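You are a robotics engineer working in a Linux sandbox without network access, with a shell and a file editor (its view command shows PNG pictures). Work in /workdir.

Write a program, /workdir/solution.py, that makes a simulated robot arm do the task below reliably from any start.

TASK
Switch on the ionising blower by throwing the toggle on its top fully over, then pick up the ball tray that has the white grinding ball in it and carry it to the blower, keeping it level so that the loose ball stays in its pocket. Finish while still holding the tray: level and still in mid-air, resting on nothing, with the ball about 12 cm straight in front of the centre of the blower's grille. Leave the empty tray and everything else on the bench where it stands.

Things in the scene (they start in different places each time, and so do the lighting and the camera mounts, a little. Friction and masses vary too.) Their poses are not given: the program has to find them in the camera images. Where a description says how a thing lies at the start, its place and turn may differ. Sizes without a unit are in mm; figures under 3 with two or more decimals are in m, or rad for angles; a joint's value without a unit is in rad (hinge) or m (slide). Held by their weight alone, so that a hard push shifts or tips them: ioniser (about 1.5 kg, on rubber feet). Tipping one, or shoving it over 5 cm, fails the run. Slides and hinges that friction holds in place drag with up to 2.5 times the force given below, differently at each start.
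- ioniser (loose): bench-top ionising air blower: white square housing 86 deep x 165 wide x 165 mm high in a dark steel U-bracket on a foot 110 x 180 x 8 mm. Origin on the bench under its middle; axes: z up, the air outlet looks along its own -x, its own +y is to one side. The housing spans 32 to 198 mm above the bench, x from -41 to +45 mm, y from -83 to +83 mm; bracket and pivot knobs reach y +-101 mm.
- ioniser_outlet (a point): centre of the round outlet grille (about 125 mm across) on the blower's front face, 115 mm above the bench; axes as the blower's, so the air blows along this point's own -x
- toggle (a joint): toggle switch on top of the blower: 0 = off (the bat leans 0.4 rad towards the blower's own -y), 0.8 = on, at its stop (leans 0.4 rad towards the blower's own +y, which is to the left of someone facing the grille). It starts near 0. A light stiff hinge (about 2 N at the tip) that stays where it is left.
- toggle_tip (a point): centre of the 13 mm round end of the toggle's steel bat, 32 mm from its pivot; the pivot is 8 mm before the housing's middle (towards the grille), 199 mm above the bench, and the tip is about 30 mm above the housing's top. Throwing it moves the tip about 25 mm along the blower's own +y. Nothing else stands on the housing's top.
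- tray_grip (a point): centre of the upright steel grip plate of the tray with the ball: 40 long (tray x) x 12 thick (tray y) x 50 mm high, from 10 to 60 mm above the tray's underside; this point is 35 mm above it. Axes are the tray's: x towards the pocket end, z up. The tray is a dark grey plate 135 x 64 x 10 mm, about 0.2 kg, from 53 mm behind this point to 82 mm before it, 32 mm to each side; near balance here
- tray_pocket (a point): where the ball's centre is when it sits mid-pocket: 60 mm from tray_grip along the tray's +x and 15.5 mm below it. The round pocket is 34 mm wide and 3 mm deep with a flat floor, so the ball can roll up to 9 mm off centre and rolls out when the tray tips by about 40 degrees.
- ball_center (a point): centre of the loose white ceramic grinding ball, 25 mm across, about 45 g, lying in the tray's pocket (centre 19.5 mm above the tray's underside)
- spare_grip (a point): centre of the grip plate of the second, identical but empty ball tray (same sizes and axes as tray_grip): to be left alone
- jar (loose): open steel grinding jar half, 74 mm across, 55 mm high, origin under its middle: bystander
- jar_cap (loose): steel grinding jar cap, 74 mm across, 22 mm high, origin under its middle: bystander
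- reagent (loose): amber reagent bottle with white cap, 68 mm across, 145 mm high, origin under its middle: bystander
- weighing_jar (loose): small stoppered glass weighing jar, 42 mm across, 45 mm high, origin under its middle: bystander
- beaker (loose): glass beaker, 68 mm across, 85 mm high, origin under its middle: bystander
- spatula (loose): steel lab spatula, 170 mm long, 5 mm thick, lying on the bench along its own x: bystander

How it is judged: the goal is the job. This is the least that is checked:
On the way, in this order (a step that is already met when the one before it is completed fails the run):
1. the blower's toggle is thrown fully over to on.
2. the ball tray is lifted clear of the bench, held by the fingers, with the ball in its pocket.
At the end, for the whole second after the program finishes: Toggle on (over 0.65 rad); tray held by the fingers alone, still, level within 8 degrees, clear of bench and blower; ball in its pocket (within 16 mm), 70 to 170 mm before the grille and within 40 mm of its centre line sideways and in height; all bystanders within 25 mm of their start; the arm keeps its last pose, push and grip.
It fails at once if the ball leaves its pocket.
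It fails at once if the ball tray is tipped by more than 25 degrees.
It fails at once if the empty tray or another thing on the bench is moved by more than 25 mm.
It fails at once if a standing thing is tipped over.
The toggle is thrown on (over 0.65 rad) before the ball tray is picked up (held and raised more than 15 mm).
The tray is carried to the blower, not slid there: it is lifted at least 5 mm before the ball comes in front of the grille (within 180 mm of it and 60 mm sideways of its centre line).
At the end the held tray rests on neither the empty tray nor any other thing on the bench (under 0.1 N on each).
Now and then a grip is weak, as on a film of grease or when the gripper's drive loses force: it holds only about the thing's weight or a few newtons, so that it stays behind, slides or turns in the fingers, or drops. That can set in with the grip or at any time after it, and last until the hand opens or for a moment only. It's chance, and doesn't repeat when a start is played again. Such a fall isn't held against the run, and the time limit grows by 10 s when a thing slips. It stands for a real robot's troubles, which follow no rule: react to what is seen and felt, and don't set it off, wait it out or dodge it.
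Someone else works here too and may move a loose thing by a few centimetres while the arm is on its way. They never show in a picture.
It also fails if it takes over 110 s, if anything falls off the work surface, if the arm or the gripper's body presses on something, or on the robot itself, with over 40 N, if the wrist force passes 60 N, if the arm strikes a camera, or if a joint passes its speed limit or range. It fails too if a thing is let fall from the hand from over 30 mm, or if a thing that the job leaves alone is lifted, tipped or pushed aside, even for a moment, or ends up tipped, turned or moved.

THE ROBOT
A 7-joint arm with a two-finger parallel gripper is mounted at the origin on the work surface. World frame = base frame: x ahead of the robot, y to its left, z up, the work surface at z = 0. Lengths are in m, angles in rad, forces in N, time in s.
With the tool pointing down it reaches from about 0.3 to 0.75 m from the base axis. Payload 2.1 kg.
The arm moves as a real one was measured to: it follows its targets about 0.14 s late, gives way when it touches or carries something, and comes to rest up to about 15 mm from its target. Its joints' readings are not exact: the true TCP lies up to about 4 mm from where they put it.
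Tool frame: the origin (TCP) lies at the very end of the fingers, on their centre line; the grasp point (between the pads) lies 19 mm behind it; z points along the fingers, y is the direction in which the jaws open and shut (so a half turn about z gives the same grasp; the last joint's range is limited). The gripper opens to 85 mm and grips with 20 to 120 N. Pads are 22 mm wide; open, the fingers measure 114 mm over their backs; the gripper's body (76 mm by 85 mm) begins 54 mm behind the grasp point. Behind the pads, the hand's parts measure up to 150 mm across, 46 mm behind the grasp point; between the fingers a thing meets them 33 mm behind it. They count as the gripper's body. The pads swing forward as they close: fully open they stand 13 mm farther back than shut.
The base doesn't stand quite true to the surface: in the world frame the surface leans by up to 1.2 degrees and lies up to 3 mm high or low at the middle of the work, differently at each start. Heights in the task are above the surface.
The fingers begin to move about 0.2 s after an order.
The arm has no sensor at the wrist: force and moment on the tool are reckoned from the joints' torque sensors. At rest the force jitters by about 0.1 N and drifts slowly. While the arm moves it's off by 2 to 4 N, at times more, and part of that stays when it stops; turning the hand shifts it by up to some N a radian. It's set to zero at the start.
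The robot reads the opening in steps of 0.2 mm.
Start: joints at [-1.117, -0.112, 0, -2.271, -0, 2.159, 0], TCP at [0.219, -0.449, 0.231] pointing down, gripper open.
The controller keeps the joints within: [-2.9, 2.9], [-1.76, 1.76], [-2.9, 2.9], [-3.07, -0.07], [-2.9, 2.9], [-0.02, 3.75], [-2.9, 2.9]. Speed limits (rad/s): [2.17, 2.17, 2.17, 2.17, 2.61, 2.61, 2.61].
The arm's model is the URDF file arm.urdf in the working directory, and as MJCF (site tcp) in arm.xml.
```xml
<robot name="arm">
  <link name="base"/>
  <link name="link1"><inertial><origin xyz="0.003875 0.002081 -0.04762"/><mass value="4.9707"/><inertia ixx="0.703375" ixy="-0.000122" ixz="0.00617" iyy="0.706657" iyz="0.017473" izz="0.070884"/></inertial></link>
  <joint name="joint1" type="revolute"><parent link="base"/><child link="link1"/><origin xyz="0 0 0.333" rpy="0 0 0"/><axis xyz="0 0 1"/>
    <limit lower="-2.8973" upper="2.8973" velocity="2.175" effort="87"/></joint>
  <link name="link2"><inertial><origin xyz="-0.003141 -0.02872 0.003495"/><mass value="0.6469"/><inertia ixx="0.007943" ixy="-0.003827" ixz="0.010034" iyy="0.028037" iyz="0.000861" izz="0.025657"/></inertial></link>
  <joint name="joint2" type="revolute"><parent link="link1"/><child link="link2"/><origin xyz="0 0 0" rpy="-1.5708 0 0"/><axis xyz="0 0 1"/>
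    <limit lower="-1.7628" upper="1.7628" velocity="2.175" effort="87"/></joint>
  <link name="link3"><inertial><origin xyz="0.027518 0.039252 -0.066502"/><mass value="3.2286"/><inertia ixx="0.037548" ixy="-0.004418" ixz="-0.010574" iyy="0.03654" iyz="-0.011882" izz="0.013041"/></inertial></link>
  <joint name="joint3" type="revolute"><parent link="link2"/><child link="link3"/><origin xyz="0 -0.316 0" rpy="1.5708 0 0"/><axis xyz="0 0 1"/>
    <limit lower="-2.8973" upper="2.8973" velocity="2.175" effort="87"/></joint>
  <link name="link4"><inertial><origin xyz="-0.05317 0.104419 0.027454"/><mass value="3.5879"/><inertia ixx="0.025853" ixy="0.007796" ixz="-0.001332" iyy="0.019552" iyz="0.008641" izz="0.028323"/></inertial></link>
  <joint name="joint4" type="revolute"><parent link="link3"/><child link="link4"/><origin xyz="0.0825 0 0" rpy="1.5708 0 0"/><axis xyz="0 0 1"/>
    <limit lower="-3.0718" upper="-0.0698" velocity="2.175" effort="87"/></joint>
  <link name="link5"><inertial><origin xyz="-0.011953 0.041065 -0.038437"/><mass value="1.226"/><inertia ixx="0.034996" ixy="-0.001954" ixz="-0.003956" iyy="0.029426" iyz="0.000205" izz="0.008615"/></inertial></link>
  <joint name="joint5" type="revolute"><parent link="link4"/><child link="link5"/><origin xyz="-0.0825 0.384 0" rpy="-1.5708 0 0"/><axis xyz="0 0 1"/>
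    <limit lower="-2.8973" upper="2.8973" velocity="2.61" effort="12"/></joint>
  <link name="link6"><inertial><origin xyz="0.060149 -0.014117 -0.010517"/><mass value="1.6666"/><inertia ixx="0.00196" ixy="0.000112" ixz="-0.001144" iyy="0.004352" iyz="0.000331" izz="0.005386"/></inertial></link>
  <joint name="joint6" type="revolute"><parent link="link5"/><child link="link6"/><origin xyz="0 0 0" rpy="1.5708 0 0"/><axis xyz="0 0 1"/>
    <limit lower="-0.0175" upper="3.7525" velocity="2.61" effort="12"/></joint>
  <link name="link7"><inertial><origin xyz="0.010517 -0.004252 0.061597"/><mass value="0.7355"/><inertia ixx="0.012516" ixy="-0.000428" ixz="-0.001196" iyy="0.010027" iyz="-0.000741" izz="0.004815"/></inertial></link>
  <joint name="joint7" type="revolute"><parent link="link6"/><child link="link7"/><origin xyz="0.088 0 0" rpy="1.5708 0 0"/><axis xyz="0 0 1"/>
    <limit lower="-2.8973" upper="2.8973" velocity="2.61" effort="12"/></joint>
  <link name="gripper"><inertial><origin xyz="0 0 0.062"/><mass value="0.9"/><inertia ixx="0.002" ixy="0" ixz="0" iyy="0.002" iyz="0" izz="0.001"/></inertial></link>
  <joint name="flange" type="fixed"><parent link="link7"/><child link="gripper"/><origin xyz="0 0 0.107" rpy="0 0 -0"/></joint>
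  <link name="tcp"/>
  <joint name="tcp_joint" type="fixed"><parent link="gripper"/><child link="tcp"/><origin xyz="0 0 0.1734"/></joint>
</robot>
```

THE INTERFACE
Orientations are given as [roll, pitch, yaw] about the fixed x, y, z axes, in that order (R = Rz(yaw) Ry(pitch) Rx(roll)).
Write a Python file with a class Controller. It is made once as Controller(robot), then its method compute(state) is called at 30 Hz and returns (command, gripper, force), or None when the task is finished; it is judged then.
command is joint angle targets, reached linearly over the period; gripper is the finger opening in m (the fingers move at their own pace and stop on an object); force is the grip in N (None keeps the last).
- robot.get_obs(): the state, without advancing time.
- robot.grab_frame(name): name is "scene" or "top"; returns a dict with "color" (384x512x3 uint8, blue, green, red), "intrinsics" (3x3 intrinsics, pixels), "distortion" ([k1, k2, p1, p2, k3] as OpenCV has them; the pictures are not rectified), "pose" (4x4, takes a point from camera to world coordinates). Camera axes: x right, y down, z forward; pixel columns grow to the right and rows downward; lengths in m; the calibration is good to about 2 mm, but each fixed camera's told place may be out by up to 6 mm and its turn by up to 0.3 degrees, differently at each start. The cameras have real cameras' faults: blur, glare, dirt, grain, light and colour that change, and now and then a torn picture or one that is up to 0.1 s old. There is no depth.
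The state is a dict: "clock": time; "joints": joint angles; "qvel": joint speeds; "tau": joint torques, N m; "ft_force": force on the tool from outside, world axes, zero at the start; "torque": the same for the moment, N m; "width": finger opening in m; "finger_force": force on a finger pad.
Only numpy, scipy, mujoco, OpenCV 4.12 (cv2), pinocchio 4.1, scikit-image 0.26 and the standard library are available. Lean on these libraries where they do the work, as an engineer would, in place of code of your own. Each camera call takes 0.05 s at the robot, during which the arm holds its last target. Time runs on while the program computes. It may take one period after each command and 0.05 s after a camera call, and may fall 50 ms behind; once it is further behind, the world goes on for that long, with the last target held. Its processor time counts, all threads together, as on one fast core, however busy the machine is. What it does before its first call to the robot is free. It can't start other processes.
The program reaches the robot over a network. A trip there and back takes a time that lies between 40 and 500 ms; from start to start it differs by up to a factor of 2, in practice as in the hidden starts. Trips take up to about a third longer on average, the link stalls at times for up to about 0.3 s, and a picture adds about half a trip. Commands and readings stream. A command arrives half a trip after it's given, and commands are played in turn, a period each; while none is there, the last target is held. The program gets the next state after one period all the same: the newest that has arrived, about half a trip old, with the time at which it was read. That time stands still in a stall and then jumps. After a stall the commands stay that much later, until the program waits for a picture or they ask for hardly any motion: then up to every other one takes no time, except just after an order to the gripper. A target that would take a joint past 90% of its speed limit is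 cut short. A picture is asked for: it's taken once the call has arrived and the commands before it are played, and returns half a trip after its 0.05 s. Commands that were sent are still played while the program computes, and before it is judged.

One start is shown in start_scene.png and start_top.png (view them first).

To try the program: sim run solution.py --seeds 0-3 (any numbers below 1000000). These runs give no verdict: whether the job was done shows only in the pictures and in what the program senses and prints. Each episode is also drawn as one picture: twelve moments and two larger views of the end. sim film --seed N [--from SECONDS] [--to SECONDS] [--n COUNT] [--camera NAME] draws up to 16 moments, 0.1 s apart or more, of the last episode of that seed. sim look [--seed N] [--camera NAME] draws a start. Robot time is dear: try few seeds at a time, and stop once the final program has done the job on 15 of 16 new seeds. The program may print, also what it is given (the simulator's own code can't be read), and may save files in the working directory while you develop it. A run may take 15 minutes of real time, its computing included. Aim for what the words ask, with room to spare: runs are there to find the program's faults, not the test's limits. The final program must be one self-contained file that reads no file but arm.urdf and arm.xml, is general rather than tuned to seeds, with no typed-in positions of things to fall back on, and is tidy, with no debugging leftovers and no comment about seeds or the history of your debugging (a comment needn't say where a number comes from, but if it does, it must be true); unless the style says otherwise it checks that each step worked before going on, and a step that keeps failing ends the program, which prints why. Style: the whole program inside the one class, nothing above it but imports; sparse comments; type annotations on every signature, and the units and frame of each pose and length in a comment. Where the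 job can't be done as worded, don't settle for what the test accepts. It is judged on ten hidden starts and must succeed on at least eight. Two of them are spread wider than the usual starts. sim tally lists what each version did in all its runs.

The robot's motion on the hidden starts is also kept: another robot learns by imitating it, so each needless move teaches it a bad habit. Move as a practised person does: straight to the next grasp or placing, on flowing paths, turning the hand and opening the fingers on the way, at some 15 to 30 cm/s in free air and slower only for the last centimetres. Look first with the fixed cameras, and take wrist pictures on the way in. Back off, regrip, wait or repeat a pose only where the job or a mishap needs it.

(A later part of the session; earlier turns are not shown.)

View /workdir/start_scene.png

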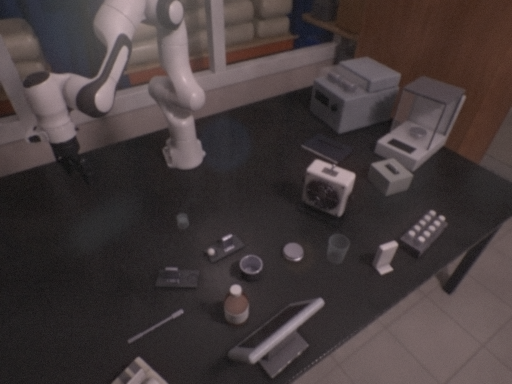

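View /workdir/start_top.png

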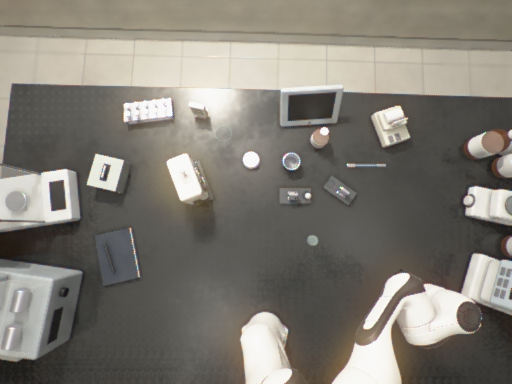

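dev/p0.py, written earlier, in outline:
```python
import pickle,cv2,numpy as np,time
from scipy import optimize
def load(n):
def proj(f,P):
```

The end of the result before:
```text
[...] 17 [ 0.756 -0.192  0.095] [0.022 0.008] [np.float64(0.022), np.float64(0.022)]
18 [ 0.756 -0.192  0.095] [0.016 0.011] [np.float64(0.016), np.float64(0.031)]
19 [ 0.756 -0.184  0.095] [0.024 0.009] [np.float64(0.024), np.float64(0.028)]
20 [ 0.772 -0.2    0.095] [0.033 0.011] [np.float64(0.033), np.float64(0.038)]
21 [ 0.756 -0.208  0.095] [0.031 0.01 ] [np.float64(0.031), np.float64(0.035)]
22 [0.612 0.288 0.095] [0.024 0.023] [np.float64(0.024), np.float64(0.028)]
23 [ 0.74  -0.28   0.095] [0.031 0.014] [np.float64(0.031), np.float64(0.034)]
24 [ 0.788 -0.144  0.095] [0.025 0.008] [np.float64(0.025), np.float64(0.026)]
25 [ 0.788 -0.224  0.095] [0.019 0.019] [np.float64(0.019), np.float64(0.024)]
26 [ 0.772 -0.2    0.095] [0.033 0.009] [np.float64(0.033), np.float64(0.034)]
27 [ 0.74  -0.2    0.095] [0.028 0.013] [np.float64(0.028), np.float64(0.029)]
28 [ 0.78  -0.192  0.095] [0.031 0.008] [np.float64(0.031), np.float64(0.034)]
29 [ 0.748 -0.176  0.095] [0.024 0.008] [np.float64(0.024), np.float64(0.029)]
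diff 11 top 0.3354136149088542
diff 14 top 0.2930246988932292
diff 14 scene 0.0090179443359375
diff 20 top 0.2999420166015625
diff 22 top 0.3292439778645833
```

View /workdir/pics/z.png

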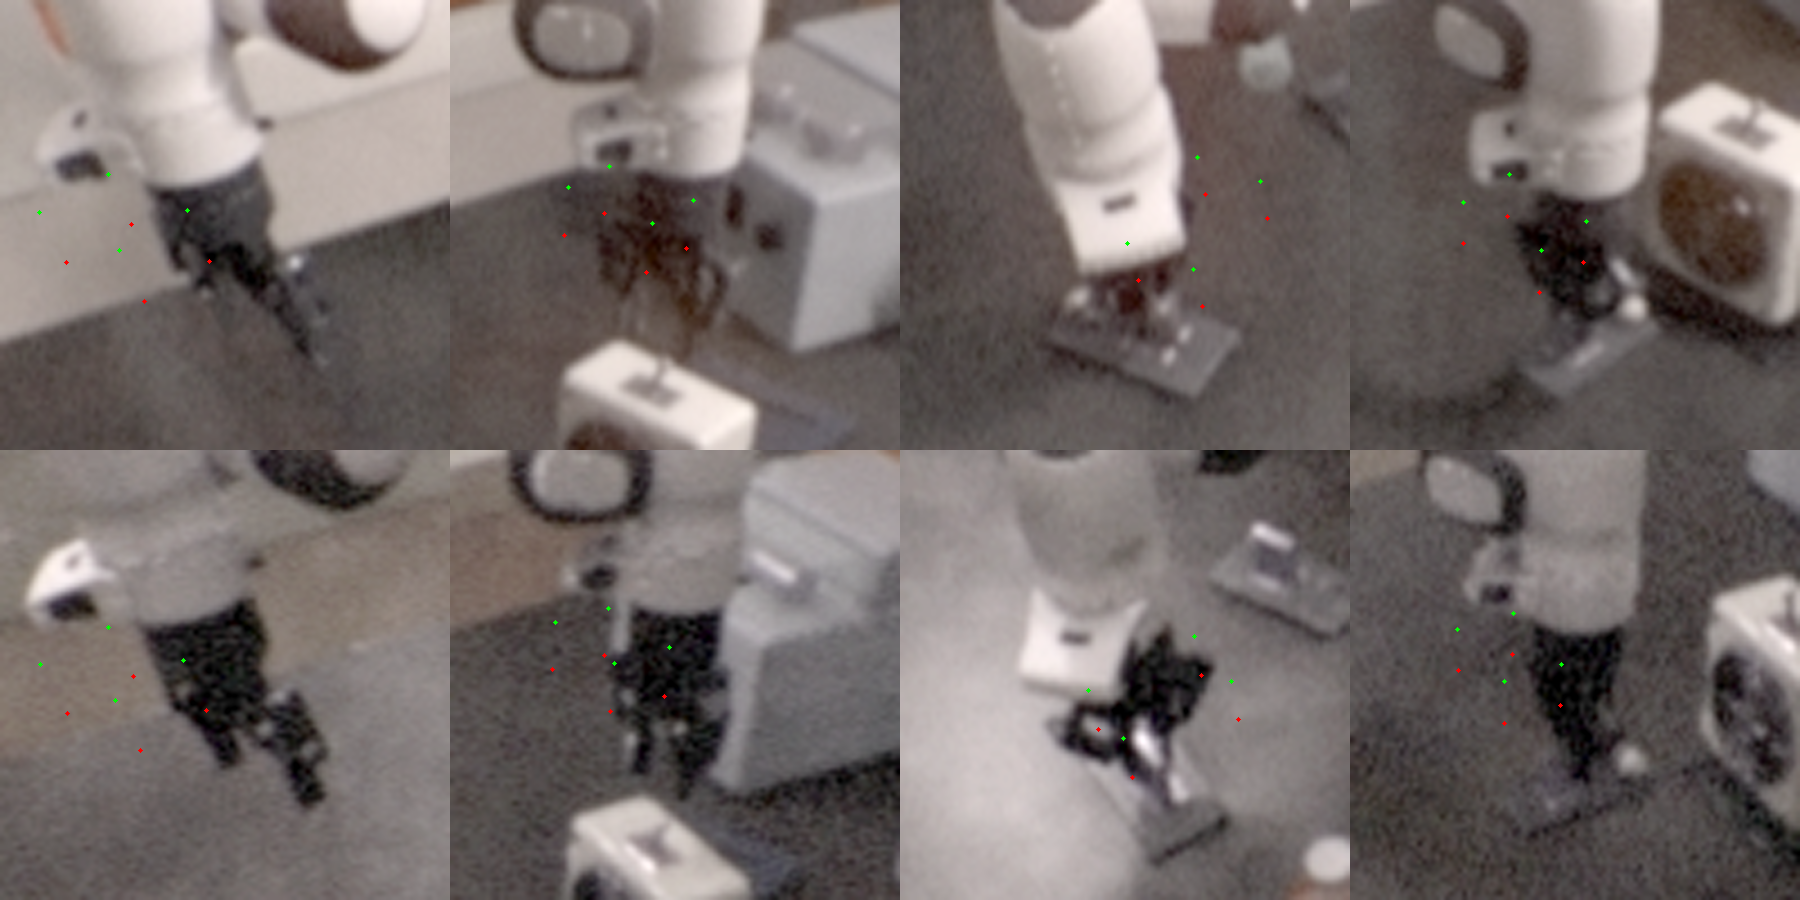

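```bash
cd /workdir; cat > solution.py <<'E'
from collections.abc import Callable, Generator, Iterator
from typing import Any

import cv2
import mujoco
import numpy as np
from scipy.interpolate import BSpline
from scipy.ndimage import uniform_filter1d
from scipy.spatial.transform import Rotation


class Controller:
    """Throws the blower's toggle, then holds the ball tray in front of its grille.

    Units are m, rad, s and N throughout.
    A thing's pose is [x, y, z, yaw] in the world frame. The blower's frame is on the bench under
    its middle, the tray's is on its underside below the grip plate.
    A hand pose is [x, y, z, yaw, lean] of the TCP in the world frame, fingers down; lean turns
    the hand about its own x axis.
    """

    PERIOD = 1 / 30  # s
    ATTEMPTS = 4

    # Points in the blower's frame, m.
    PIVOT = np.array([-0.008, 0.0, 0.199])
    GRILLE = np.array([-0.041, 0.0, 0.115])
    BALL_GOAL = GRILLE - [0.120, 0.0, 0.0]
    PUSH_HOVER = np.array([-0.008, -0.070, 0.255])  # TCP, clear above the bat
    PUSH_TOUCH = np.array([-0.008, -0.043, 0.218])  # TCP, a finger's back against the bat's end
    THROW = 0.025  # m, the tip's travel along the blower's y
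    PUSH_LEAN = 0.35  # rad, keeps the finger on the bat's end and off its shaft

    # Points in the tray's frame, m.
    GRIP = np.array([0.0, 0.0, 0.035])
    BALL = np.array([0.060, 0.0, 0.0195])
    GRASP = np.array([0.0, 0.0, 0.020])  # TCP
    GRASP_HOVER = np.array([0.0, 0.0, 0.110])  # TCP, leaves the tray in the scene camera's view
    TRAY_WEIGHT = 2.4  # N

    # Finger openings, m, and grip, N.
    PUSH_WIDTH = 0.006
    OPEN_WIDTH = 0.050
    PLATE_WIDTH = 0.012
    GRIP_FORCE = 80.0

    # The arm's servo: springs at the flange (N/m, N m/rad) and joints (N m/rad), losses in N m.
    FLANGE_SPRING = np.diag([400.0, 400.0, 400.0, 15.0, 15.0, 15.0])
    JOINT_SPRING = np.diag([40.0, 30.0, 50.0, 25.0, 35.0, 25.0, 10.0])
    JOINT_FRICTION = np.array([1.05, 0.95, 0.3, 0.65, 0.3, 0.45, 0.38])
    JOINT_LOAD = np.array([0.05, -1.15, 0.0, 0.8, 0.0, 0.07, 0.07])
    WRIST_RANGE = 2.7  # rad, the part of joint 7's range that plans may use

    class Failure(Exception):
        """A step that cannot be completed."""

    def __init__(self, robot: Any) -> None:
        cv2.setNumThreads(1)
        self.robot = robot
        self.model = mujoco.MjModel.from_xml_path("arm.xml")
        self.data = mujoco.MjData(self.model)
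        self.state: dict = {}
        self.joints = np.zeros(7)  # rad, wanted
        self.hand = np.zeros(5)  # hand pose, wanted
        self.home = np.zeros(5)  # hand pose at the start, out of the cameras' way
        self.sliding = np.zeros(7)  # each joint's latest direction, -1 to 1
        self.lead = np.zeros(7)  # rad, command minus wanted joints
        self.width = 0.085  # m
        self.payload = 0.0  # N
        self.steps = self._job()

    def compute(self, state: dict) -> tuple[np.ndarray, float, float] | None:
        self.state = state
        try:
            next(self.steps)
        except StopIteration:
            return None
        except self.Failure as failure:
            print(f"Stopped: {failure}")
            return None
        return self._command(), self.width, self.GRIP_FORCE

    # The job

    def _job(self) -> Iterator[None]:
        self.joints = np.array(self.state["joints"])
        position, rotation = self._tcp(self.joints)
        self.hand = self.home = np.r_[position, np.arctan2(rotation[1, 0], rotation[0, 0]), 0.0]
        blower, tray, amber = self._survey()
        yield from self._switch_on(blower)
        via = self._way_off(blower["pose"])
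        for _ in range(self.ATTEMPTS):
            trouble = yield from self._pick(tray, blower, via)
            trouble = trouble or (yield from self._present(tray, blower, amber))
            if not trouble:
                print("Done: the toggle is on and the ball is held before the grille.")
                return
            print(f"Mishap: {trouble}")
            via = []
        raise self.Failure(f"the tray was not brought to the blower; last, {trouble}")

    def _switch_on(self, blower: dict) -> Iterator[None]:
        self.width = self.PUSH_WIDTH
        bearing = np.arctan2(blower["pose"][1], blower["pose"][0])
        turns = round((bearing - blower["pose"][3]) / np.pi)
        lean = self.PUSH_LEAN if turns % 2 else -self.PUSH_LEAN

        def hand_at(point: np.ndarray) -> np.ndarray:
            return np.r_[self._place(blower["pose"], point)[0], blower["pose"][3] + turns * np.pi, lean]

        first_touch = np.inf
        # m, blower's frame: a retry aims lower and to either side.
        for shift in np.array([[0, 0, 0], [0, 0, -0.006], [0.009, 0, -0.004], [-0.009, 0, -0.004]]):
            yield from self._move([hand_at(self.PUSH_HOVER)])
            if not self._follow(blower):
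                raise self.Failure("the blower is no longer to be seen")
            start = self.PUSH_TOUCH + shift - [0.0, 0.012, 0.0]
            corner = start - [0.0, 0.015, 0.0]
            yield from self._move([hand_at(corner), hand_at(start)], speed=0.12, end_speed=0.03)
            touches = yield from self._push(blower["pose"], first_touch)
            back = self.PUSH_TOUCH + shift
            for _ in self._move([hand_at(back + [0, 0.010, 0]), hand_at(back + [0, 0.010, 0.04])], speed=0.12):
                touches += self._touch(blower["pose"])
                yield
            for _ in range(30):
                touches += self._touch(blower["pose"])
                if not self._touch(blower["pose"]):
                    break
                yield
            # The bat stays where the finger last touched it.
            if touches:
                first_touch = min(first_touch, touches[0], self.PUSH_TOUCH[1] + 0.008)
                if touches[-1] - first_touch > self.THROW - 0.004:
                    return
            print("Mishap: the toggle did not go fully over")
        raise self.Failure("the toggle could not be thrown")

    def _touch(self, pose: np.ndarray) -> list[float]:
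        """The TCP's y in the blower's frame (m), if a finger is touching something."""
        if self.state["finger_force"] < 0.15:
            return []
        return [float(self._local(pose, self._tcp(self.state["joints"])[0])[1])]

    def _push(self, pose: np.ndarray, first_touch: float) -> Generator[None, None, list[float]]:
        """Pushes along the blower's y until the toggle's stop is felt; returns the touches."""
        direction = np.r_[self._turn(pose[3])[:, 1], 0.0, 0.0]
        touches: list[float] = []
        drag, speed = 0.0, 0.03  # N, m/s
        while True:
            force = 2 * self.state["finger_force"]  # the reading is the mean of both pads
            wanted = self._local(pose, self.hand[:3])[1]
            touches += self._touch(pose)
            origin = min(first_touch, touches[0]) if touches else self.PUSH_TOUCH[1]
            travel = touches[-1] - origin if touches else 0.0
            if travel < self.THROW - 0.006:
                drag = max(drag, force)
            elif force > max(1.15 * drag + 0.3, 3.0) or travel > self.THROW + 0.002:
                return touches
            # The arm gives way, so its target has to run past the stop; it creeps from there.
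            remaining = origin + self.THROW + drag / self.FLANGE_SPRING[0, 0] - wanted
            if remaining < -0.014 or force > 9.0:
                return touches
            speed += 0.3 * (np.clip(remaining / 0.2, 0.007, 0.03) - speed)
            self.hand = self.hand + direction * speed * self.PERIOD
            yield

    def _way_off(self, pose: np.ndarray) -> list[np.ndarray]:
        """Hand poses that lead from above the toggle out over the blower's front."""
        return [np.r_[self._place(pose, np.array([-0.20, 0.0, 0.28]))[0], np.nan, 0.0]]

    def _pick(self, tray: dict, blower: dict, via: list[np.ndarray]) -> Generator[None, None, str]:
        """Closes the fingers on the grip plate; returns what went wrong, if anything."""
        self.width, self.payload = self.OPEN_WIDTH, 0.0
        yaw = self._plan_yaws(tray["pose"], blower)
        hover = np.r_[self._place(tray["pose"], self.GRASP_HOVER)[0], yaw, 0.0]
        yield from self._move(via + [hover + [0, 0, 0.08, 0, 0], hover] if via else [hover])
        if not self._follow(tray):
            yield from self._move([np.r_[self.hand[:2], 0.28, self.hand[3:]], self.home])
            tray.update(self._survey()[1])
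            return "the tray was not where it had been"
        yaw = self._nearest(tray["pose"][3], yaw, np.pi)
        grasp = np.r_[self._place(tray["pose"], self.GRASP)[0], yaw, 0.0]
        rest = self.robot.get_obs()["ft_force"][2]
        above = grasp + [0, 0, 0.06, 0, 0]
        for _ in self._move([above, above - [0, 0, 0.02, 0, 0], grasp], speed=0.15):
            if self.state["ft_force"][2] - rest > 7.0:
                return "the fingers met something on the way down"
            yield
        self.width = 0.0
        for _ in range(50):
            yield
            if self._holding():
                return ""
        yield from self._let_go()
        return "the fingers did not get a firm hold of the grip plate"

    def _present(self, tray: dict, blower: dict, amber: np.ndarray) -> Generator[None, None, str]:
        """Carries the tray to the grille and checks it there; returns what went wrong, if anything."""
        grasp, heading = self.hand.copy(), tray["pose"][3]
        turn = self._plan_turn(tray["pose"], blower, grasp[3])[1]

        def goal() -> np.ndarray:
            ball = self._place(blower["pose"], self.BALL_GOAL)[0]
            return np.r_[ball + self._turn(heading + turn) @ (self.GRASP - self.BALL), grasp[3] + turn, 0.0]

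        self.payload = self.TRAY_WEIGHT
        path = self._carry_path(grasp, goal(), amber)
        for _ in range(self.ATTEMPTS):
            for _ in self._move(path, speed=0.22, acceleration=0.45):
                if not self._holding():
                    break
                yield
            for _ in range(8):
                yield
            if self._holding():
                view = self._look("scene")
                self.state = self.robot.get_obs()
            if not self._holding():
                break
            aim = goal()
            self._follow(blower, view)
            sag, pitch, ball_seen = self._inspect(view, tray, heading + turn)
            print('inspect', sag, pitch, ball_seen, self._tcp(self.state["joints"])[0] - aim[:3])
            if np.linalg.norm(goal() - aim) < 0.012:
                return ""
            path = [goal()]
        position, rotation = self._tcp(self.state["joints"])
        yaw = self._nearest(np.arctan2(rotation[1, 0], rotation[0, 0]), self.hand[3], 2 * np.pi)
        tray["pose"] = np.r_[position[:2], tray["pose"][2], heading + yaw - grasp[3]]
        return "the tray slipped from the fingers"

    def _holding(self) -> bool:
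        on_plate = abs(self.state["width"] - self.PLATE_WIDTH) < 0.004
        return on_plate and self.state["finger_force"] > 0.3 * self.GRIP_FORCE

    def _let_go(self) -> Iterator[None]:
        self.width, self.payload = self.OPEN_WIDTH, 0.0
        for _ in range(15):
            yield

    def _carry_path(self, start: np.ndarray, end: np.ndarray, amber: np.ndarray) -> list[np.ndarray]:
        """Hand poses up, across and to the end, above whatever stands on the way."""
        line = np.linspace(start[:2], end[:2], 30)
        near_bottle = (np.linalg.norm(line[:, None] - amber[None], axis=2) < 0.13).any()
        height = self.GRASP[2] + (0.170 if near_bottle else 0.110)
        up, down = np.r_[start[:2], height, start[3:]], np.r_[end[:2], height, end[3:]]
        share = min(0.05 / np.linalg.norm(end[:2] - start[:2]), 0.4)
        return [up - [0, 0, 0.05, 0, 0], up, up + share * (down - up), down + share * (up - down), end]

    def _plan_yaws(self, pose: np.ndarray, blower: dict) -> float:
        """The hand's yaw at the grasp (rad, world) that needs the least turning overall."""
        bearing = np.arctan2(pose[1], pose[0])
        yaws = self._nearest(pose[3], bearing, np.pi) + np.pi * np.array([-1, 0, 1])
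        costs = [abs(bearing - yaw - self.joints[6]) + self._plan_turn(pose, blower, yaw)[0]
                 + 100 * max(abs(bearing - yaw) - self.WRIST_RANGE, 0) for yaw in yaws]
        return float(yaws[np.argmin(costs)])

    def _plan_turn(self, pose: np.ndarray, blower: dict, yaw: float) -> tuple[float, float]:
        """Cost and angle (rad) of the turn that leaves the ball towards the blower and in sight."""
        ball = self._place(blower["pose"], self.BALL_GOAL)[0]
        skew = np.tile(np.linspace(-0.8, 0.8, 17), 3)
        turns = self._nearest(blower["pose"][3] - pose[3], 0.0, 2 * np.pi) + skew
        turns += np.repeat([-2 * np.pi, 0.0, 2 * np.pi], 17)
        heading = np.c_[np.cos(pose[3] + turns), np.sin(pose[3] + turns)]
        hand = ball[:2] - self.BALL[0] * heading
        wrist = np.arctan2(hand[:, 1], hand[:, 0]) - yaw - turns
        sight = blower["eye"][:2] - ball[:2]
        hidden = np.maximum(-heading @ sight / np.linalg.norm(sight) - 0.5, 0)
        costs = abs(turns) + 0.5 * abs(skew) + 20 * hidden + 100 * np.maximum(abs(wrist) - self.WRIST_RANGE, 0)
        return float(costs.min()), float(turns[costs.argmin()])

    # Motion

    def _move(self, poses: list[np.ndarray], speed: float = 0.29, end_speed: float = 0.0,
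              acceleration: float = 0.7) -> Iterator[None]:
        """Follows a smooth curve shaped by the hand poses to the last one; a NaN is interpolated."""
        points = np.array([self.hand, *poses])
        along = np.r_[0, np.cumsum(np.linalg.norm(np.diff(points[:, :3], axis=0), axis=1) + 1e-6)]
        known = ~np.isnan(points[:, 3])
        points[:, 3] = np.interp(along, along[known], points[known, 3])
        degree = min(2, len(poses))
        knots = np.r_[[0] * degree, np.linspace(0, 1, len(points) - degree + 1), [1] * degree]
        curve = BSpline(knots, points, degree)(np.linspace(0, 1, 200))

        # Turning the base or the wrist counts as travel, at 0.22 m a radian.
        step = np.diff(curve, axis=0)
        base = np.diff(np.arctan2(curve[:, 1], curve[:, 0]))
        turning = 0.22 * np.abs([base, base - step[:, 3], step[:, 4]]).max(axis=0)
        length = np.maximum(np.linalg.norm(step[:, :3], axis=1), turning) + 1e-9
        bend = np.linalg.norm(np.diff(step[:, :3] / length[:, None], axis=0), axis=1) / length[1:]
        limit = np.r_[0.0, np.minimum(speed, np.sqrt(1.5 * acceleration / (bend + 1e-6))), end_speed]
        distance = np.r_[0, np.cumsum(length)]
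        reach = limit ** 2 + 2 * acceleration * np.abs(distance[:, None] - distance)
        pace = np.sqrt(reach.min(axis=1))
        times = np.r_[0, np.cumsum(2 * length / (pace[1:] + pace[:-1]))]

        ticks = np.arange(-1, times[-1] / self.PERIOD + (0 if end_speed else 3)) * self.PERIOD
        path = np.column_stack([np.interp(ticks, times, column) for column in curve.T])
        for self.hand in uniform_filter1d(path, 5, axis=0, mode="nearest"):
            yield

    def _command(self) -> np.ndarray:
        """Joint targets for the wanted hand pose, led by what friction and load will take away."""
        wanted = Rotation.from_euler("xz", [np.pi + self.hand[4], self.hand[3]]).as_matrix()
        joints, jacobian = self.joints.copy(), np.zeros((6, 7))
        for _ in range(2):
            position, rotation = self._tcp(joints)
            mujoco.mj_jacSite(self.model, self.data, jacobian[:3], jacobian[3:], self.model.site("tcp").id)
            error = np.r_[self.hand[:3] - position, Rotation.from_matrix(wanted @ rotation.T).as_rotvec()]
            relax = -0.05 * joints * [0, 0, 1, 0, 1, 0, 0]
            joints += relax + np.linalg.pinv(jacobian) @ (error - jacobian @ relax)
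        self.sliding = np.clip(self.sliding + (joints - self.joints) / 0.002, -1, 1)
        self.joints = joints

        mujoco.mj_jacBody(self.model, self.data, jacobian[:3], jacobian[3:], self.model.body("gripper").id)
        spring = jacobian.T @ self.FLANGE_SPRING @ jacobian + self.JOINT_SPRING
        torque = self.JOINT_FRICTION * self.sliding + self.JOINT_LOAD + jacobian[2] * self.payload
        self.lead += 0.3 * (np.linalg.solve(spring, torque) - self.lead)
        return np.clip(joints + self.lead, *(self.model.jnt_range + [0.03, -0.03]).T)

    def _tcp(self, joints: np.ndarray) -> tuple[np.ndarray, np.ndarray]:
        """The TCP's position (m) and rotation in the world frame."""
        self.data.qpos[:] = joints
        mujoco.mj_kinematics(self.model, self.data)
        mujoco.mj_comPos(self.model, self.data)
        site = self.data.site("tcp")
        return site.xpos.copy(), site.xmat.reshape(3, 3).copy()

    # Geometry

    @staticmethod
    def _turn(yaw: float) -> np.ndarray:
        return Rotation.from_euler("z", yaw).as_matrix()

    @staticmethod
    def _nearest(angle: float, to: float, period: float) -> float:
        return angle + period * round((to - angle) / period)

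    @staticmethod
    def _place(poses: np.ndarray, points: np.ndarray) -> np.ndarray:
        """Points of a thing (m, its own frame) in the world frame, for one pose or many."""
        poses = poses[..., None, :]
        cos, sin = np.cos(poses[..., 3]), np.sin(poses[..., 3])
        x, y, z = np.atleast_2d(points).T
        return np.stack([cos * x - sin * y, sin * x + cos * y, z + 0 * cos], axis=-1) + poses[..., :3]

    def _local(self, pose: np.ndarray, point: np.ndarray) -> np.ndarray:
        """A world point (m) in a thing's own frame."""
        return (point - pose[:3]) @ self._turn(pose[3])

    # Vision

    def _look(self, camera: str) -> dict:
        view = dict(self.robot.grab_frame(camera))
        grey = cv2.GaussianBlur(view["color"].astype(np.float32).mean(axis=2), (0, 0), 0.7)
        view["grey"] = grey
        view["noise"] = 1.0 + 2.0 * float(np.median(np.abs(grey[::3, 3::3] - grey[::3, :-3:3])))
        view["eye"] = view["pose"][:3, 3]
        return view

    def _survey(self) -> tuple[dict, dict, np.ndarray]:
        """The blower, the ball tray and the bottle's place, from both cameras."""
        for _ in range(self.ATTEMPTS):
            top, scene = self._look("top"), self._look("scene")
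            blower = self._locate(top, scene, self._blower_edges, self._blower_guesses(top), self.PIVOT)
            tray = self._locate(top, scene, self._tray_edges, self._tray_guesses(top), self.GRIP)
            if blower and tray:
                return blower, tray, self._amber_places(top, scene)
        raise self.Failure(f"the {'ball tray' if blower else 'blower'} was not found in the pictures")

    def _locate(self, top: dict, scene: dict, edges: Callable, guesses: list[np.ndarray],
                point: np.ndarray) -> dict | None:
        """The best guess, fitted in each view; the given point of it (m, own frame) is triangulated."""
        fits = []
        for guess in guesses:
            above, top_parts = self._fit(top, edges, guess, 0.012, 0.16)
            aside, scene_parts = self._fit(scene, edges, above, 0.028, 0.08)
            parts = top_parts + scene_parts
            fits.append((parts.sum() + parts[-1], above, aside, scene_parts.sum()))
        score, above, aside, scene_score = max(fits, key=lambda fit: fit[0])
        print('locate', [round(f[0], 1) for f in fits], scene_score)
        if score < 10.0 or scene_score < 2.5:
            return None
        # Least squares over both lines of sight and the point's known height above the bench.
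        normal = np.diag([0.0, 0.0, 1.0])
        target = normal @ point
        for view, pose in ((top, above), (scene, aside)):
            seen = self._place(pose, point)[0]
            ray = (seen - view["eye"]) / np.linalg.norm(seen - view["eye"])
            across = np.eye(3) - np.outer(ray, ray)
            normal, target = normal + across, target + across @ seen
        pose = np.r_[np.linalg.solve(normal, target) - self._turn(above[3]) @ point, above[3]]
        # "offset" takes a pose to where the scene camera, with its own errors, sees it.
        return {"pose": pose, "offset": aside - pose, "edges": edges, "score": scene_score, "eye": scene["eye"]}

    def _follow(self, thing: dict, view: dict | None = None) -> bool:
        """Finds a thing again with the scene camera, and updates its pose if it has been moved."""
        for _ in range(2):
            view = view or self._look("scene")
            seen, parts = self._fit(view, thing["edges"], thing["pose"] + thing["offset"], 0.056, 0.32)
            change = seen - thing["offset"] - thing["pose"]
            print('follow', (change * [1e3, 1e3, 1e3, 57.3]).round(1), parts.round(1), round(thing['score'], 1))
            if parts.sum() > 0.6 * thing["score"]:
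                if np.linalg.norm(change[:2]) > 0.004 or abs(change[3]) > 0.08:
                    thing["pose"] = thing["pose"] + change
                return True
            view = None
        return False

    def _inspect(self, view: dict, tray: dict, heading: float) -> tuple[float, float, bool]:
        """How far the held tray has sunk in the fingers (m), its pitch (rad), and if the ball is there."""
        position = self._tcp(self.state["joints"])[0]
        pose = np.r_[position - self.GRASP + tray["offset"][:3], heading]
        points, weights = self._edge_model(view, self._tray_edges, pose)
        sight = view["eye"] - position
        side = np.array([-sight[1], sight[0], 0.0, 0.0]) / np.linalg.norm(sight[:2])
        shifts, sags = (a.ravel() for a in np.meshgrid(np.arange(-6, 7) * 0.002, np.arange(-6, 20) * 0.002))
        poses = pose + np.outer(shifts, side) - np.outer(sags, [0, 0, 1, 0])
        pitches = np.arange(-10, 11) * 0.04
        parts = np.array([
            self._contrast(view, Rotation.from_euler("y", pitch).apply(points - self.GRIP) + self.GRIP, weights, poses)
            for pitch in pitches])
        i, j = np.unravel_index((parts[..., 0] + parts[..., 2]).argmax(), parts.shape[:2])
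        print('parts', parts[i, j], shifts[j])
        return float(sags[j]), float(pitches[i]), bool(parts[i, j, 2] > 0.5)

    def _blower_guesses(self, top: dict) -> list[np.ndarray]:
        """Poses of bright rectangles as large as the housing's top, facing the middle of the bench."""
        plan, points = self._plan_view(top, top["grey"], 0.198, 0.006)
        u, v = np.mgrid[-19:20, -19:20][::-1] * 0.006
        yaws = np.arange(24) * np.pi / 24
        responses = []
        for cos, sin in zip(np.cos(yaws), np.sin(yaws)):
            gap = np.maximum(abs(cos * u + sin * v) - 0.043, abs(cos * v - sin * u) - 0.083)
            inner, outer = gap < 0, (gap > 0) & (gap < 0.014)
            responses.append(cv2.filter2D(plan, -1, inner / inner.sum() - outer / outer.sum()))
        guesses = []
        for row, column in self._peaks(np.max(responses, axis=0), points, 4):
            place = points[row, column, :2]
            away = place - top["eye"][:2]
            yaw = yaws[np.argmax([response[row, column] for response in responses])]
            guesses.append(np.r_[place, 0.0, self._nearest(yaw, np.arctan2(away[1], away[0]), np.pi)])
        return guesses

    def _tray_guesses(self, top: dict) -> list[np.ndarray]:
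        """Poses of the likeliest trays under bright spots as large as the ball."""
        plan, points = self._plan_view(top, top["grey"], self.BALL[2], 0.003)
        radius = np.hypot(*np.mgrid[-7:8, -7:8])
        rim = cv2.dilate(cv2.GaussianBlur(plan, (0, 0), 1), np.uint8(abs(radius - 6.3) < 0.5))
        spots = cv2.erode(plan, np.uint8(radius < 2.1)) - rim
        yaws = np.arange(-np.pi, np.pi, 0.07)
        guesses = []
        for row, column in self._peaks(spots, points, 12):
            x, y, _ = points[row, column]
            poses = np.c_[x - self.BALL[0] * np.cos(yaws), y - self.BALL[0] * np.sin(yaws), 0 * yaws, yaws]
            scores = self._contrast(top, *self._edge_model(top, self._tray_edges, poses[0]), poses).sum(axis=1)
            guesses.append((scores.max(), poses[scores.argmax()]))
        return [pose for _, pose in sorted(guesses, key=lambda guess: -guess[0])[:3]]

    def _amber_places(self, top: dict, scene: dict) -> np.ndarray:
        """Places (x, y in m, world) where both cameras see amber at the bottle's shoulder height."""
        responses = []
        for view in (top, scene):
            colour = cv2.GaussianBlur(view["color"].astype(np.float32), (0, 0), 2)
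            amber = (colour[..., 2] - colour[..., 1]) / (colour.sum(axis=2) + 30)
            plan, points = self._plan_view(view, amber, 0.095, 0.008)
            responses.append(cv2.blur(plan, (5, 5)) - cv2.blur(plan, (25, 25)))
        return points[np.minimum(*responses) > 0.012][:, :2]

    def _plan_view(self, view: dict, image: np.ndarray, height: float, step: float) -> tuple[np.ndarray, np.ndarray]:
        """The image resampled on a level plane before the robot, and its world points (m)."""
        x, y = np.meshgrid(np.arange(0.1, 0.9, step), np.arange(-0.8, 0.8, step))
        points = np.stack([x, y, np.full_like(x, height)], axis=-1)
        return self._sample(view, image, points), points

    @staticmethod
    def _peaks(response: np.ndarray, points: np.ndarray, count: int) -> np.ndarray:
        """Rows and columns of the strongest local maxima within the arm's reach."""
        radius = np.hypot(points[..., 0], points[..., 1])
        peaks = (response == cv2.dilate(response, np.ones((9, 9), np.uint8))) & (radius > 0.25) & (radius < 0.82)
        return np.argwhere(peaks)[np.argsort(-response[peaks])[:count]]

    def _fit(self, view: dict, edges: Callable, pose: np.ndarray, reach: float,
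             turn: float) -> tuple[np.ndarray, np.ndarray]:
        """The pose within reach (m) and turn (rad) whose edges match best, and each outline's score."""
        model = self._edge_model(view, edges, pose)
        for reach, step, turn, swing in ((reach, 0.004, turn, 0.08), (0.004, 0.002, 0.06, 0.03),
                                         (0.0014, 0.0007, 0.02, 0.01)):
            shifts = np.arange(-reach, reach + step / 2, step)
            yaws = np.arange(-turn, turn + swing / 2, swing)
            poses = pose + np.stack(np.meshgrid(shifts, shifts, [0.0], yaws), axis=-1).reshape(-1, 4)
            parts = self._contrast(view, *model, poses)
            best = parts.sum(axis=1).argmax()
            pose = poses[best]
        return pose, parts[best]

    def _contrast(self, view: dict, points: np.ndarray, weights: np.ndarray, poses: np.ndarray) -> np.ndarray:
        """For each pose and outline, how much brighter the picture is on the outline's bright side."""
        samples = self._sample(view, view["grey"], self._place(np.float32(poses), np.float32(points)))
        bright, dark = np.split(samples, 2, axis=1)
        return np.arcsinh((bright - dark) / view["noise"]) @ weights

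    def _edge_model(self, view: dict, edges: Callable, pose: np.ndarray) -> tuple[np.ndarray, np.ndarray]:
        """Points on the bright and then the dark side of a thing's outlines (m, own frame), and weights."""
        sight = self._local(pose, view["eye"])
        sight /= np.linalg.norm(sight)
        outlines, weights = zip(*edges(sight))
        points, normals = np.hsplit(np.vstack(outlines), 2)
        step = 0.004 * normals / np.sqrt(np.maximum(1 - (normals @ sight) ** 2, 0.25))[:, None]
        counts = [len(outline) for outline in outlines]
        return np.vstack([points - step, points + step]), np.repeat(np.diag(np.divide(weights, counts)), counts, axis=0)

    def _blower_edges(self, sight: np.ndarray) -> list[tuple[np.ndarray, float]]:
        """The housing's white top and the dark grille (m, blower's frame), with their weights."""
        grille = self._circle(self.GRILLE, np.array([1.0, 0.0, 0.0]), 0.066, 32) * [1, 1, 1, -1, -1, -1]
        return [(self._rectangle(-0.040, 0.044, 0.082, 0.196, 8, 16), 2.0), (grille, 1.0)]

    def _tray_edges(self, sight: np.ndarray) -> list[tuple[np.ndarray, float]]:
        """The plate, the grip plate's top and the ball (m, tray's frame), with their weights."""
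        return [(self._rectangle(-0.053, 0.082, 0.032, 0.010, 16, 8), 2.0),
                (self._rectangle(-0.020, 0.020, 0.006, 0.060, 6, 1), 0.7),
                (self._circle(self.BALL, sight, 0.0125, 12), 0.7)]

    @staticmethod
    def _rectangle(back: float, front: float, half: float, height: float, along: int, across: int) -> np.ndarray:
        """Rows of point (m) and outward normal round a level rectangle."""
        xs, ys = np.linspace(back, front, along + 2)[1:-1], np.linspace(-half, half, across + 2)[1:-1]
        sides = [(x, sign * half, height, 0, sign, 0) for sign in (-1, 1) for x in xs]
        return np.array(sides + [(x, y, height, sign, 0, 0) for x, sign in ((back, -1), (front, 1)) for y in ys])

    @staticmethod
    def _circle(centre: np.ndarray, axis: np.ndarray, radius: float, count: int) -> np.ndarray:
        """Rows of point (m) and outward normal round a circle."""
        spoke = np.cross(axis, [0.0, 1.0, 0.0])
        turns = Rotation.from_rotvec(np.outer(np.arange(count) * 2 * np.pi / count, axis))
        normals = turns.apply(spoke / np.linalg.norm(spoke))
        return np.hstack([centre + radius * normals, normals])

    @staticmethod
    def _sample(view: dict, image: np.ndarray, points: np.ndarray) -> np.ndarray:
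        """The image's values where a 2-D array of world points (m) appears in it."""
        local = np.float32(points - np.float32(view["eye"])) @ np.float32(view["pose"][:3, :3])
        x, y = local[..., 0] / local[..., 2], local[..., 1] / local[..., 2]
        k1, k2, p1, p2, k3 = map(float, view["distortion"])
        (fx, _, cx), (_, fy, cy) = view["intrinsics"][:2].tolist()
        r2 = x * x + y * y
        gain = 1 + r2 * (k1 + r2 * (k2 + r2 * k3)) + 2 * (p1 * y + p2 * x)
        columns, rows = fx * (x * gain + p2 * r2) + cx, fy * (y * gain + p1 * r2) + cy
        return cv2.remap(image, columns, rows, cv2.INTER_LINEAR, borderMode=cv2.BORDER_REPLICATE)
E
cat > dev/mk.py <<'E'
# builds dev/logged.py = solution + recorder
s=open('/workdir/solution.py').read()
s+='''

import pickle,time,os
_C=Controller
class _R:
    def __init__(s,r,c): s.r=r; s.c=c
    def get_obs(s): return s.r.get_obs()
    def grab_frame(s,n):
        f=s.r.grab_frame(n); s.c.pics.append((s.c.phase(),n,len(s.c.log),dict(f),s.r.get_obs())); return f
class Controller(_C):
    def __init__(s,r):
        s.log=[]; s.pics=[]; s.things=None; s.ph='start'; _C.__init__(s,_R(r,s))
    def phase(s): return s.ph
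    def _survey(s):
        r=_C._survey(s); s.things=s.things or [{k:v for k,v in t.items() if k!='edges'} for t in r[:2]]; s.live=r; return r
    def compute(s,st):
        r=_C.compute(s,st)
        g=s.steps; n=[]
        while g is not None and g.gi_frame is not None: n.append(g.gi_code.co_name[1:4]); g=g.gi_yieldfrom
        s.ph='.'.join(n[1:])
        if r is None:
            p='/workdir/data/run_%d_%d.pkl'%(time.time()*1000%1e9,os.getpid())
            pickle.dump((s.log,s.pics,s.things,[t['pose'] for t in s.live[:2]] if s.things else None),open(p,'wb')); print('FILE',p)
        else: s.log.append(dict(st,cmd=r[0],ref=s.joints.copy(),p=s.hand.copy(),w=r[1],ph=s.ph))
        return r
'''
open('/workdir/dev/logged.py','w').write(s)
E
cat > dev/go.sh <<'E'
cd /workdir; python dev/mk.py; sim run ${2:-dev/logged.py} --seeds $1 > dev/last.log; cat dev/last.log >> dev/all.log
python - <<'P'
import re,os
for l in open('dev/last.log'):
    m=re.match(r'seed (\d+)',l)
    if m: s=m[1]
    if 'FILE' in l: os.rename(l.split()[1],f'data/r{s}.pkl')
    else: print(l.rstrip().replace('peaks (forces smoothed over 0.04 s; joint_speed as a share of its limit): ',''))
P
E
cat > dev/off.py <<'E'
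import sys; sys.path[:0]=['.','dev']
from p0 import load,np,time
from solution import Controller
class R:
    def grab_frame(s,n): return s.F[n][0]
r=R(); c=Controller(r)
for n in range(30):
    r.F=load(n); t=time.process_time(); b,tr,am=c._survey()
    print(n,b['pose'].round(3),tr['pose'].round(3),len(am),np.median(am,0).round(2),am.std(0).round(2),'%.2f'%(time.process_time()-t))
E
python dev/off.py | sed 's/np.float64//g' | paste - - - | cut -c1-260
```

```text
locate [(19.5), (6.4), (8.5), (5.5)] 7.622948022559285	locate [(20.4), (9.7), (10.5)] 6.967734337846437	0 [0.458 0.23  0.005 1.42 ] [ 0.462 -0.308  0.004  2.488] 38 [ 0.77 -0.24] [0.01 0.02] 0.16
locate [(19.1), (6.7), (5.8), (4.3)] 6.91452586154143	locate [(19.1), (10.1), (8.7)] 6.503907469225426	1 [ 0.434  0.456 -0.003  2.003] [ 0.616 -0.32  -0.003  2.058] 18 [ 0.76 -0.19] [0.01 0.01] 0.14
locate [(17.9), (6.7), (4.9), (4.8)] 8.112573800608516	locate [(19.0), (8.7), (6.4)] 7.778592775707754	2 [0.512 0.403 0.003 1.46 ] [ 5.730e-01 -3.210e-01  1.000e-03  2.008e+00] 61 [ 0.76 -0.16] [0.17 0.23] 0.15
locate [(20.4), (8.5), (7.9), (6.4)] 8.09813140441353	locate [(22.1), (11.2), (11.4)] 8.4232096200188	3 [ 0.416  0.345 -0.002  1.773] [ 5.380e-01 -3.470e-01 -1.000e-03 -2.562e+00] 95 [0.44 0.3 ] [0.19 0.42] 0.15
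locate [(21.3), (6.9), (4.2), (3.9)] 7.103708637878299	locate [(18.7), (12.2), (8.8)] 6.035028943419456	4 [0.449 0.398 0.003 1.451] [ 5.350e-01 -2.540e-01  2.000e-03 -3.072e+00] 40 [ 0.75 -0.21] [0.01 0.02] 0.14
locate [(18.7), (5.7), (5.5), (6.2)] 7.23698328062892	locate [(19.9), (11.4), (10.8)] 6.021221647163231	5 [5.830e-01 3.570e-01 1.000e-03 1.591e+00] [ 5.430e-01 -1.050e-01 -1.000e-03  2.288e+00] 23 [ 0.8  -0.22] [0.01 0.01] 0.14
locate [(16.8), (5.8), (4.1), (4.0)] 7.379263166648645	locate [(15.0), (9.0), (9.8)] 5.290084033591362	6 [4.530e-01 4.210e-01 1.000e-03 1.661e+00] [ 0.488 -0.18   0.     0.978] 61 [ 0.76 -0.19] [0.06 0.33] 0.15
locate [(17.8), (8.5), (5.3), (4.9)] 5.940652648607889	locate [(20.1), (9.9), (8.3)] 5.422020703429976	7 [0.544 0.267 0.002 1.551] [ 0.545 -0.242  0.001  0.118] 41 [ 0.75 -0.19] [0.02 0.02] 0.14
locate [(20.7), (5.5), (4.8), (3.7)] 7.5080254020479815	locate [(21.6), (12.8), (11.0)] 7.709111255904039	8 [ 0.393  0.347 -0.004  1.913] [ 0.437 -0.086 -0.002  0.108] 27 [ 0.75 -0.26] [0.01 0.02] 0.13
locate [(16.4), (3.7), (3.3), (4.0)] 7.822940322880943	locate [(18.8), (9.7), (6.6)] 7.811582771688699	9 [0.487 0.391 0.002 1.893] [ 0.52  -0.076  0.003 -1.122] 35 [ 0.78 -0.19] [0.24 0.02] 0.14
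locate [(19.4), (5.8), (6.2), (8.9)] 7.360340157213311	locate [(16.3), (7.3), (9.6)] 4.261476536622891	10 [0.616 0.353 0.    1.51 ] [ 0.604 -0.173  0.     3.068] 32 [ 0.75 -0.22] [0.01 0.02] 0.14
locate [(18.2), (6.1), (5.9), (3.3)] 6.958942123067875	locate [(16.7), (8.6), (8.9)] 6.491841253514091	11 [ 0.547  0.367 -0.003  1.42 ] [ 5.120e-01 -1.370e-01 -1.000e-03  2.768e+00] 40 [0.73 0.06] [0.01 0.27] 0.14
locate [(21.3), (6.3), (4.1), (4.9)] 8.312077803265613	locate [(21.1), (6.6), (14.0)] 9.570421903332075	12 [ 0.435  0.311 -0.005  1.521] [ 5.810e-01 -2.840e-01 -2.000e-03  2.188e+00] 38 [ 0.76 -0.17] [0.02 0.02] 0.14
locate [(17.0), (4.9), (4.5), (5.8)] 8.059041516234478	locate [(19.8), (7.8), (9.9)] 8.20308896700541	13 [4.700e-01 3.870e-01 1.000e-03 1.551e+00] [ 0.499 -0.271  0.001  0.348] 32 [ 0.8  -0.15] [0.02 0.02] 0.14
locate [(21.0), (7.0), (5.6), (5.3)] 7.646692429979642	locate [(20.6), (12.9), (8.7)] 6.524265173946818	14 [ 4.310e-01  2.800e-01 -1.000e-03  1.953e+00] [0.596 0.02  0.    0.408] 27 [ 0.79 -0.21] [0.01 0.02] 0.13
locate [(20.0), (7.5), (5.2), (5.6)] 6.4869524364670115	locate [(17.9), (12.2), (12.3)] 5.5543249315271765	15 [ 6.14e-01  3.48e-01 -1.00e-03  1.43e+00] [ 0.567 -0.06  -0.001 -0.962] 14 [ 0.75 -0.2 ] [0.01 0.01] 0.14
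locate [(18.6), (6.3), (3.6), (6.0)] 7.083971211900158	locate [(15.5), (9.4), (11.7)] 5.765637338658173	16 [ 0.558  0.309 -0.002  1.621] [ 5.140e-01 -2.430e-01  1.000e-03  2.968e+00] 44 [ 0.73 -0.2 ] [0.01 0.02] 0.14
locate [(20.2), (6.6), (6.3), (7.4)] 7.748869605051974	locate [(19.0), (12.7), (12.3)] 4.749044744422038	17 [ 0.62   0.297 -0.002  1.631] [ 0.462 -0.025 -0.004  0.568] 18 [ 0.75 -0.21] [0.01 0.02] 0.14
locate [(15.3), (7.2), (5.1), (6.4)] 6.04626763301591	locate [(15.1), (9.6), (8.7)] 3.344329675411184	18 [ 0.443  0.264 -0.002  1.481] [ 0.472 -0.08  -0.    -1.272] 7 [ 0.76 -0.19] [0.01 0.  ] 0.15
locate [(22.4), (3.9), (5.6), (4.1)] 8.075096994095171	locate [(21.8), (10.6), (8.8)] 7.402557984987894	19 [0.485 0.376 0.002 1.44 ] [ 0.55  -0.142  0.002  1.648] 38 [ 0.76 -0.17] [0.01 0.02] 0.15
locate [(17.7), (4.8), (2.7), (6.6)] 5.641443855866479	locate [(15.2), (5.7), (9.0)] 3.7943811971228567	20 [ 0.446  0.363 -0.004  1.732] [ 0.423 -0.209  0.001 -0.682] 50 [ 0.78 -0.19] [0.02 0.02] 0.15
locate [(16.5), (7.3), (5.5), (3.8)] 5.037538517421732	locate [(18.5), (9.4), (8.3)] 4.100261748667496	21 [0.567 0.317 0.    1.43 ] [ 0.51  -0.134  0.002  0.318] 39 [ 0.75 -0.22] [0.02 0.02] 0.14
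locate [(21.8), (7.6), (4.6), (4.6)] 8.428713532164693	locate [(22.3), (11.7), (6.8)] 7.443599263206124	22 [ 6.020e-01  3.300e-01 -1.000e-03  1.813e+00] [ 5.360e-01  2.700e-02  1.000e-03 -2.462e+00] 39 [ 0.78 -0.21] [0.1  0.26] 0.15
locate [(18.7), (5.3), (5.5), (5.7)] 6.458057863618402	locate [(21.3), (10.8), (10.3)] 6.222946473956107	23 [4.27e-01 2.59e-01 1.00e-03 1.46e+00] [ 0.45  -0.319  0.002 -1.372] 46 [ 0.75 -0.27] [0.02 0.18] 0.15
locate [(19.3), (8.1), (6.5), (7.3)] 7.214813976859052	locate [(21.6), (10.8), (11.4)] 6.78740440060695	24 [ 0.424  0.434 -0.002  1.742] [ 0.522 -0.38  -0.004 -3.122] 23 [ 0.78 -0.15] [0.02 0.02] 0.15
locate [(16.4), (6.4), (5.4), (4.4)] 5.587238783465485	locate [(17.7), (10.5), (8.3)] 5.231313673282663	25 [ 0.456  0.278 -0.003  1.631] [ 5.170e-01 -4.290e-01 -1.000e-03 -1.912e+00] 15 [ 0.8 -0.2] [0.01 0.02] 0.14
locate [(19.2), (7.9), (4.5), (7.2)] 6.708931254222988	locate [(19.5), (12.8), (8.5)] 5.427181650480876	26 [ 0.502  0.35  -0.003  1.853] [ 0.425 -0.003 -0.003  0.958] 36 [ 0.77 -0.21] [0.01 0.02] 0.14
locate [(22.9), (9.1), (5.5), (4.6)] 8.095406228676438	locate [(23.4), (15.2), (11.6)] 7.986729274193445	27 [5.200e-01 4.340e-01 1.000e-03 1.611e+00] [ 4.560e-01 -3.700e-01 -1.000e-03  3.048e+00] 53 [ 0.74 -0.2 ] [0.03 0.16] 0.15
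locate [(22.4), (5.8), (6.8), (6.0)] 7.903180394632121	locate [(22.1), (9.7), (12.0)] 7.331854352355003	28 [ 5.68e-01  3.87e-01 -1.00e-03  1.43e+00] [ 0.443 -0.246  0.    -2.262] 38 [ 0.78 -0.21] [0.01 0.02] 0.14
locate [(21.8), (6.9), (6.9), (7.8)] 7.690585856015483	locate [(21.4), (11.0), (13.1)] 6.18644814590613	29 [ 0.397  0.449 -0.005  1.581] [ 0.371 -0.336  0.    -0.282] 27 [ 0.74 -0.18] [0.01 0.02] 0.14
```

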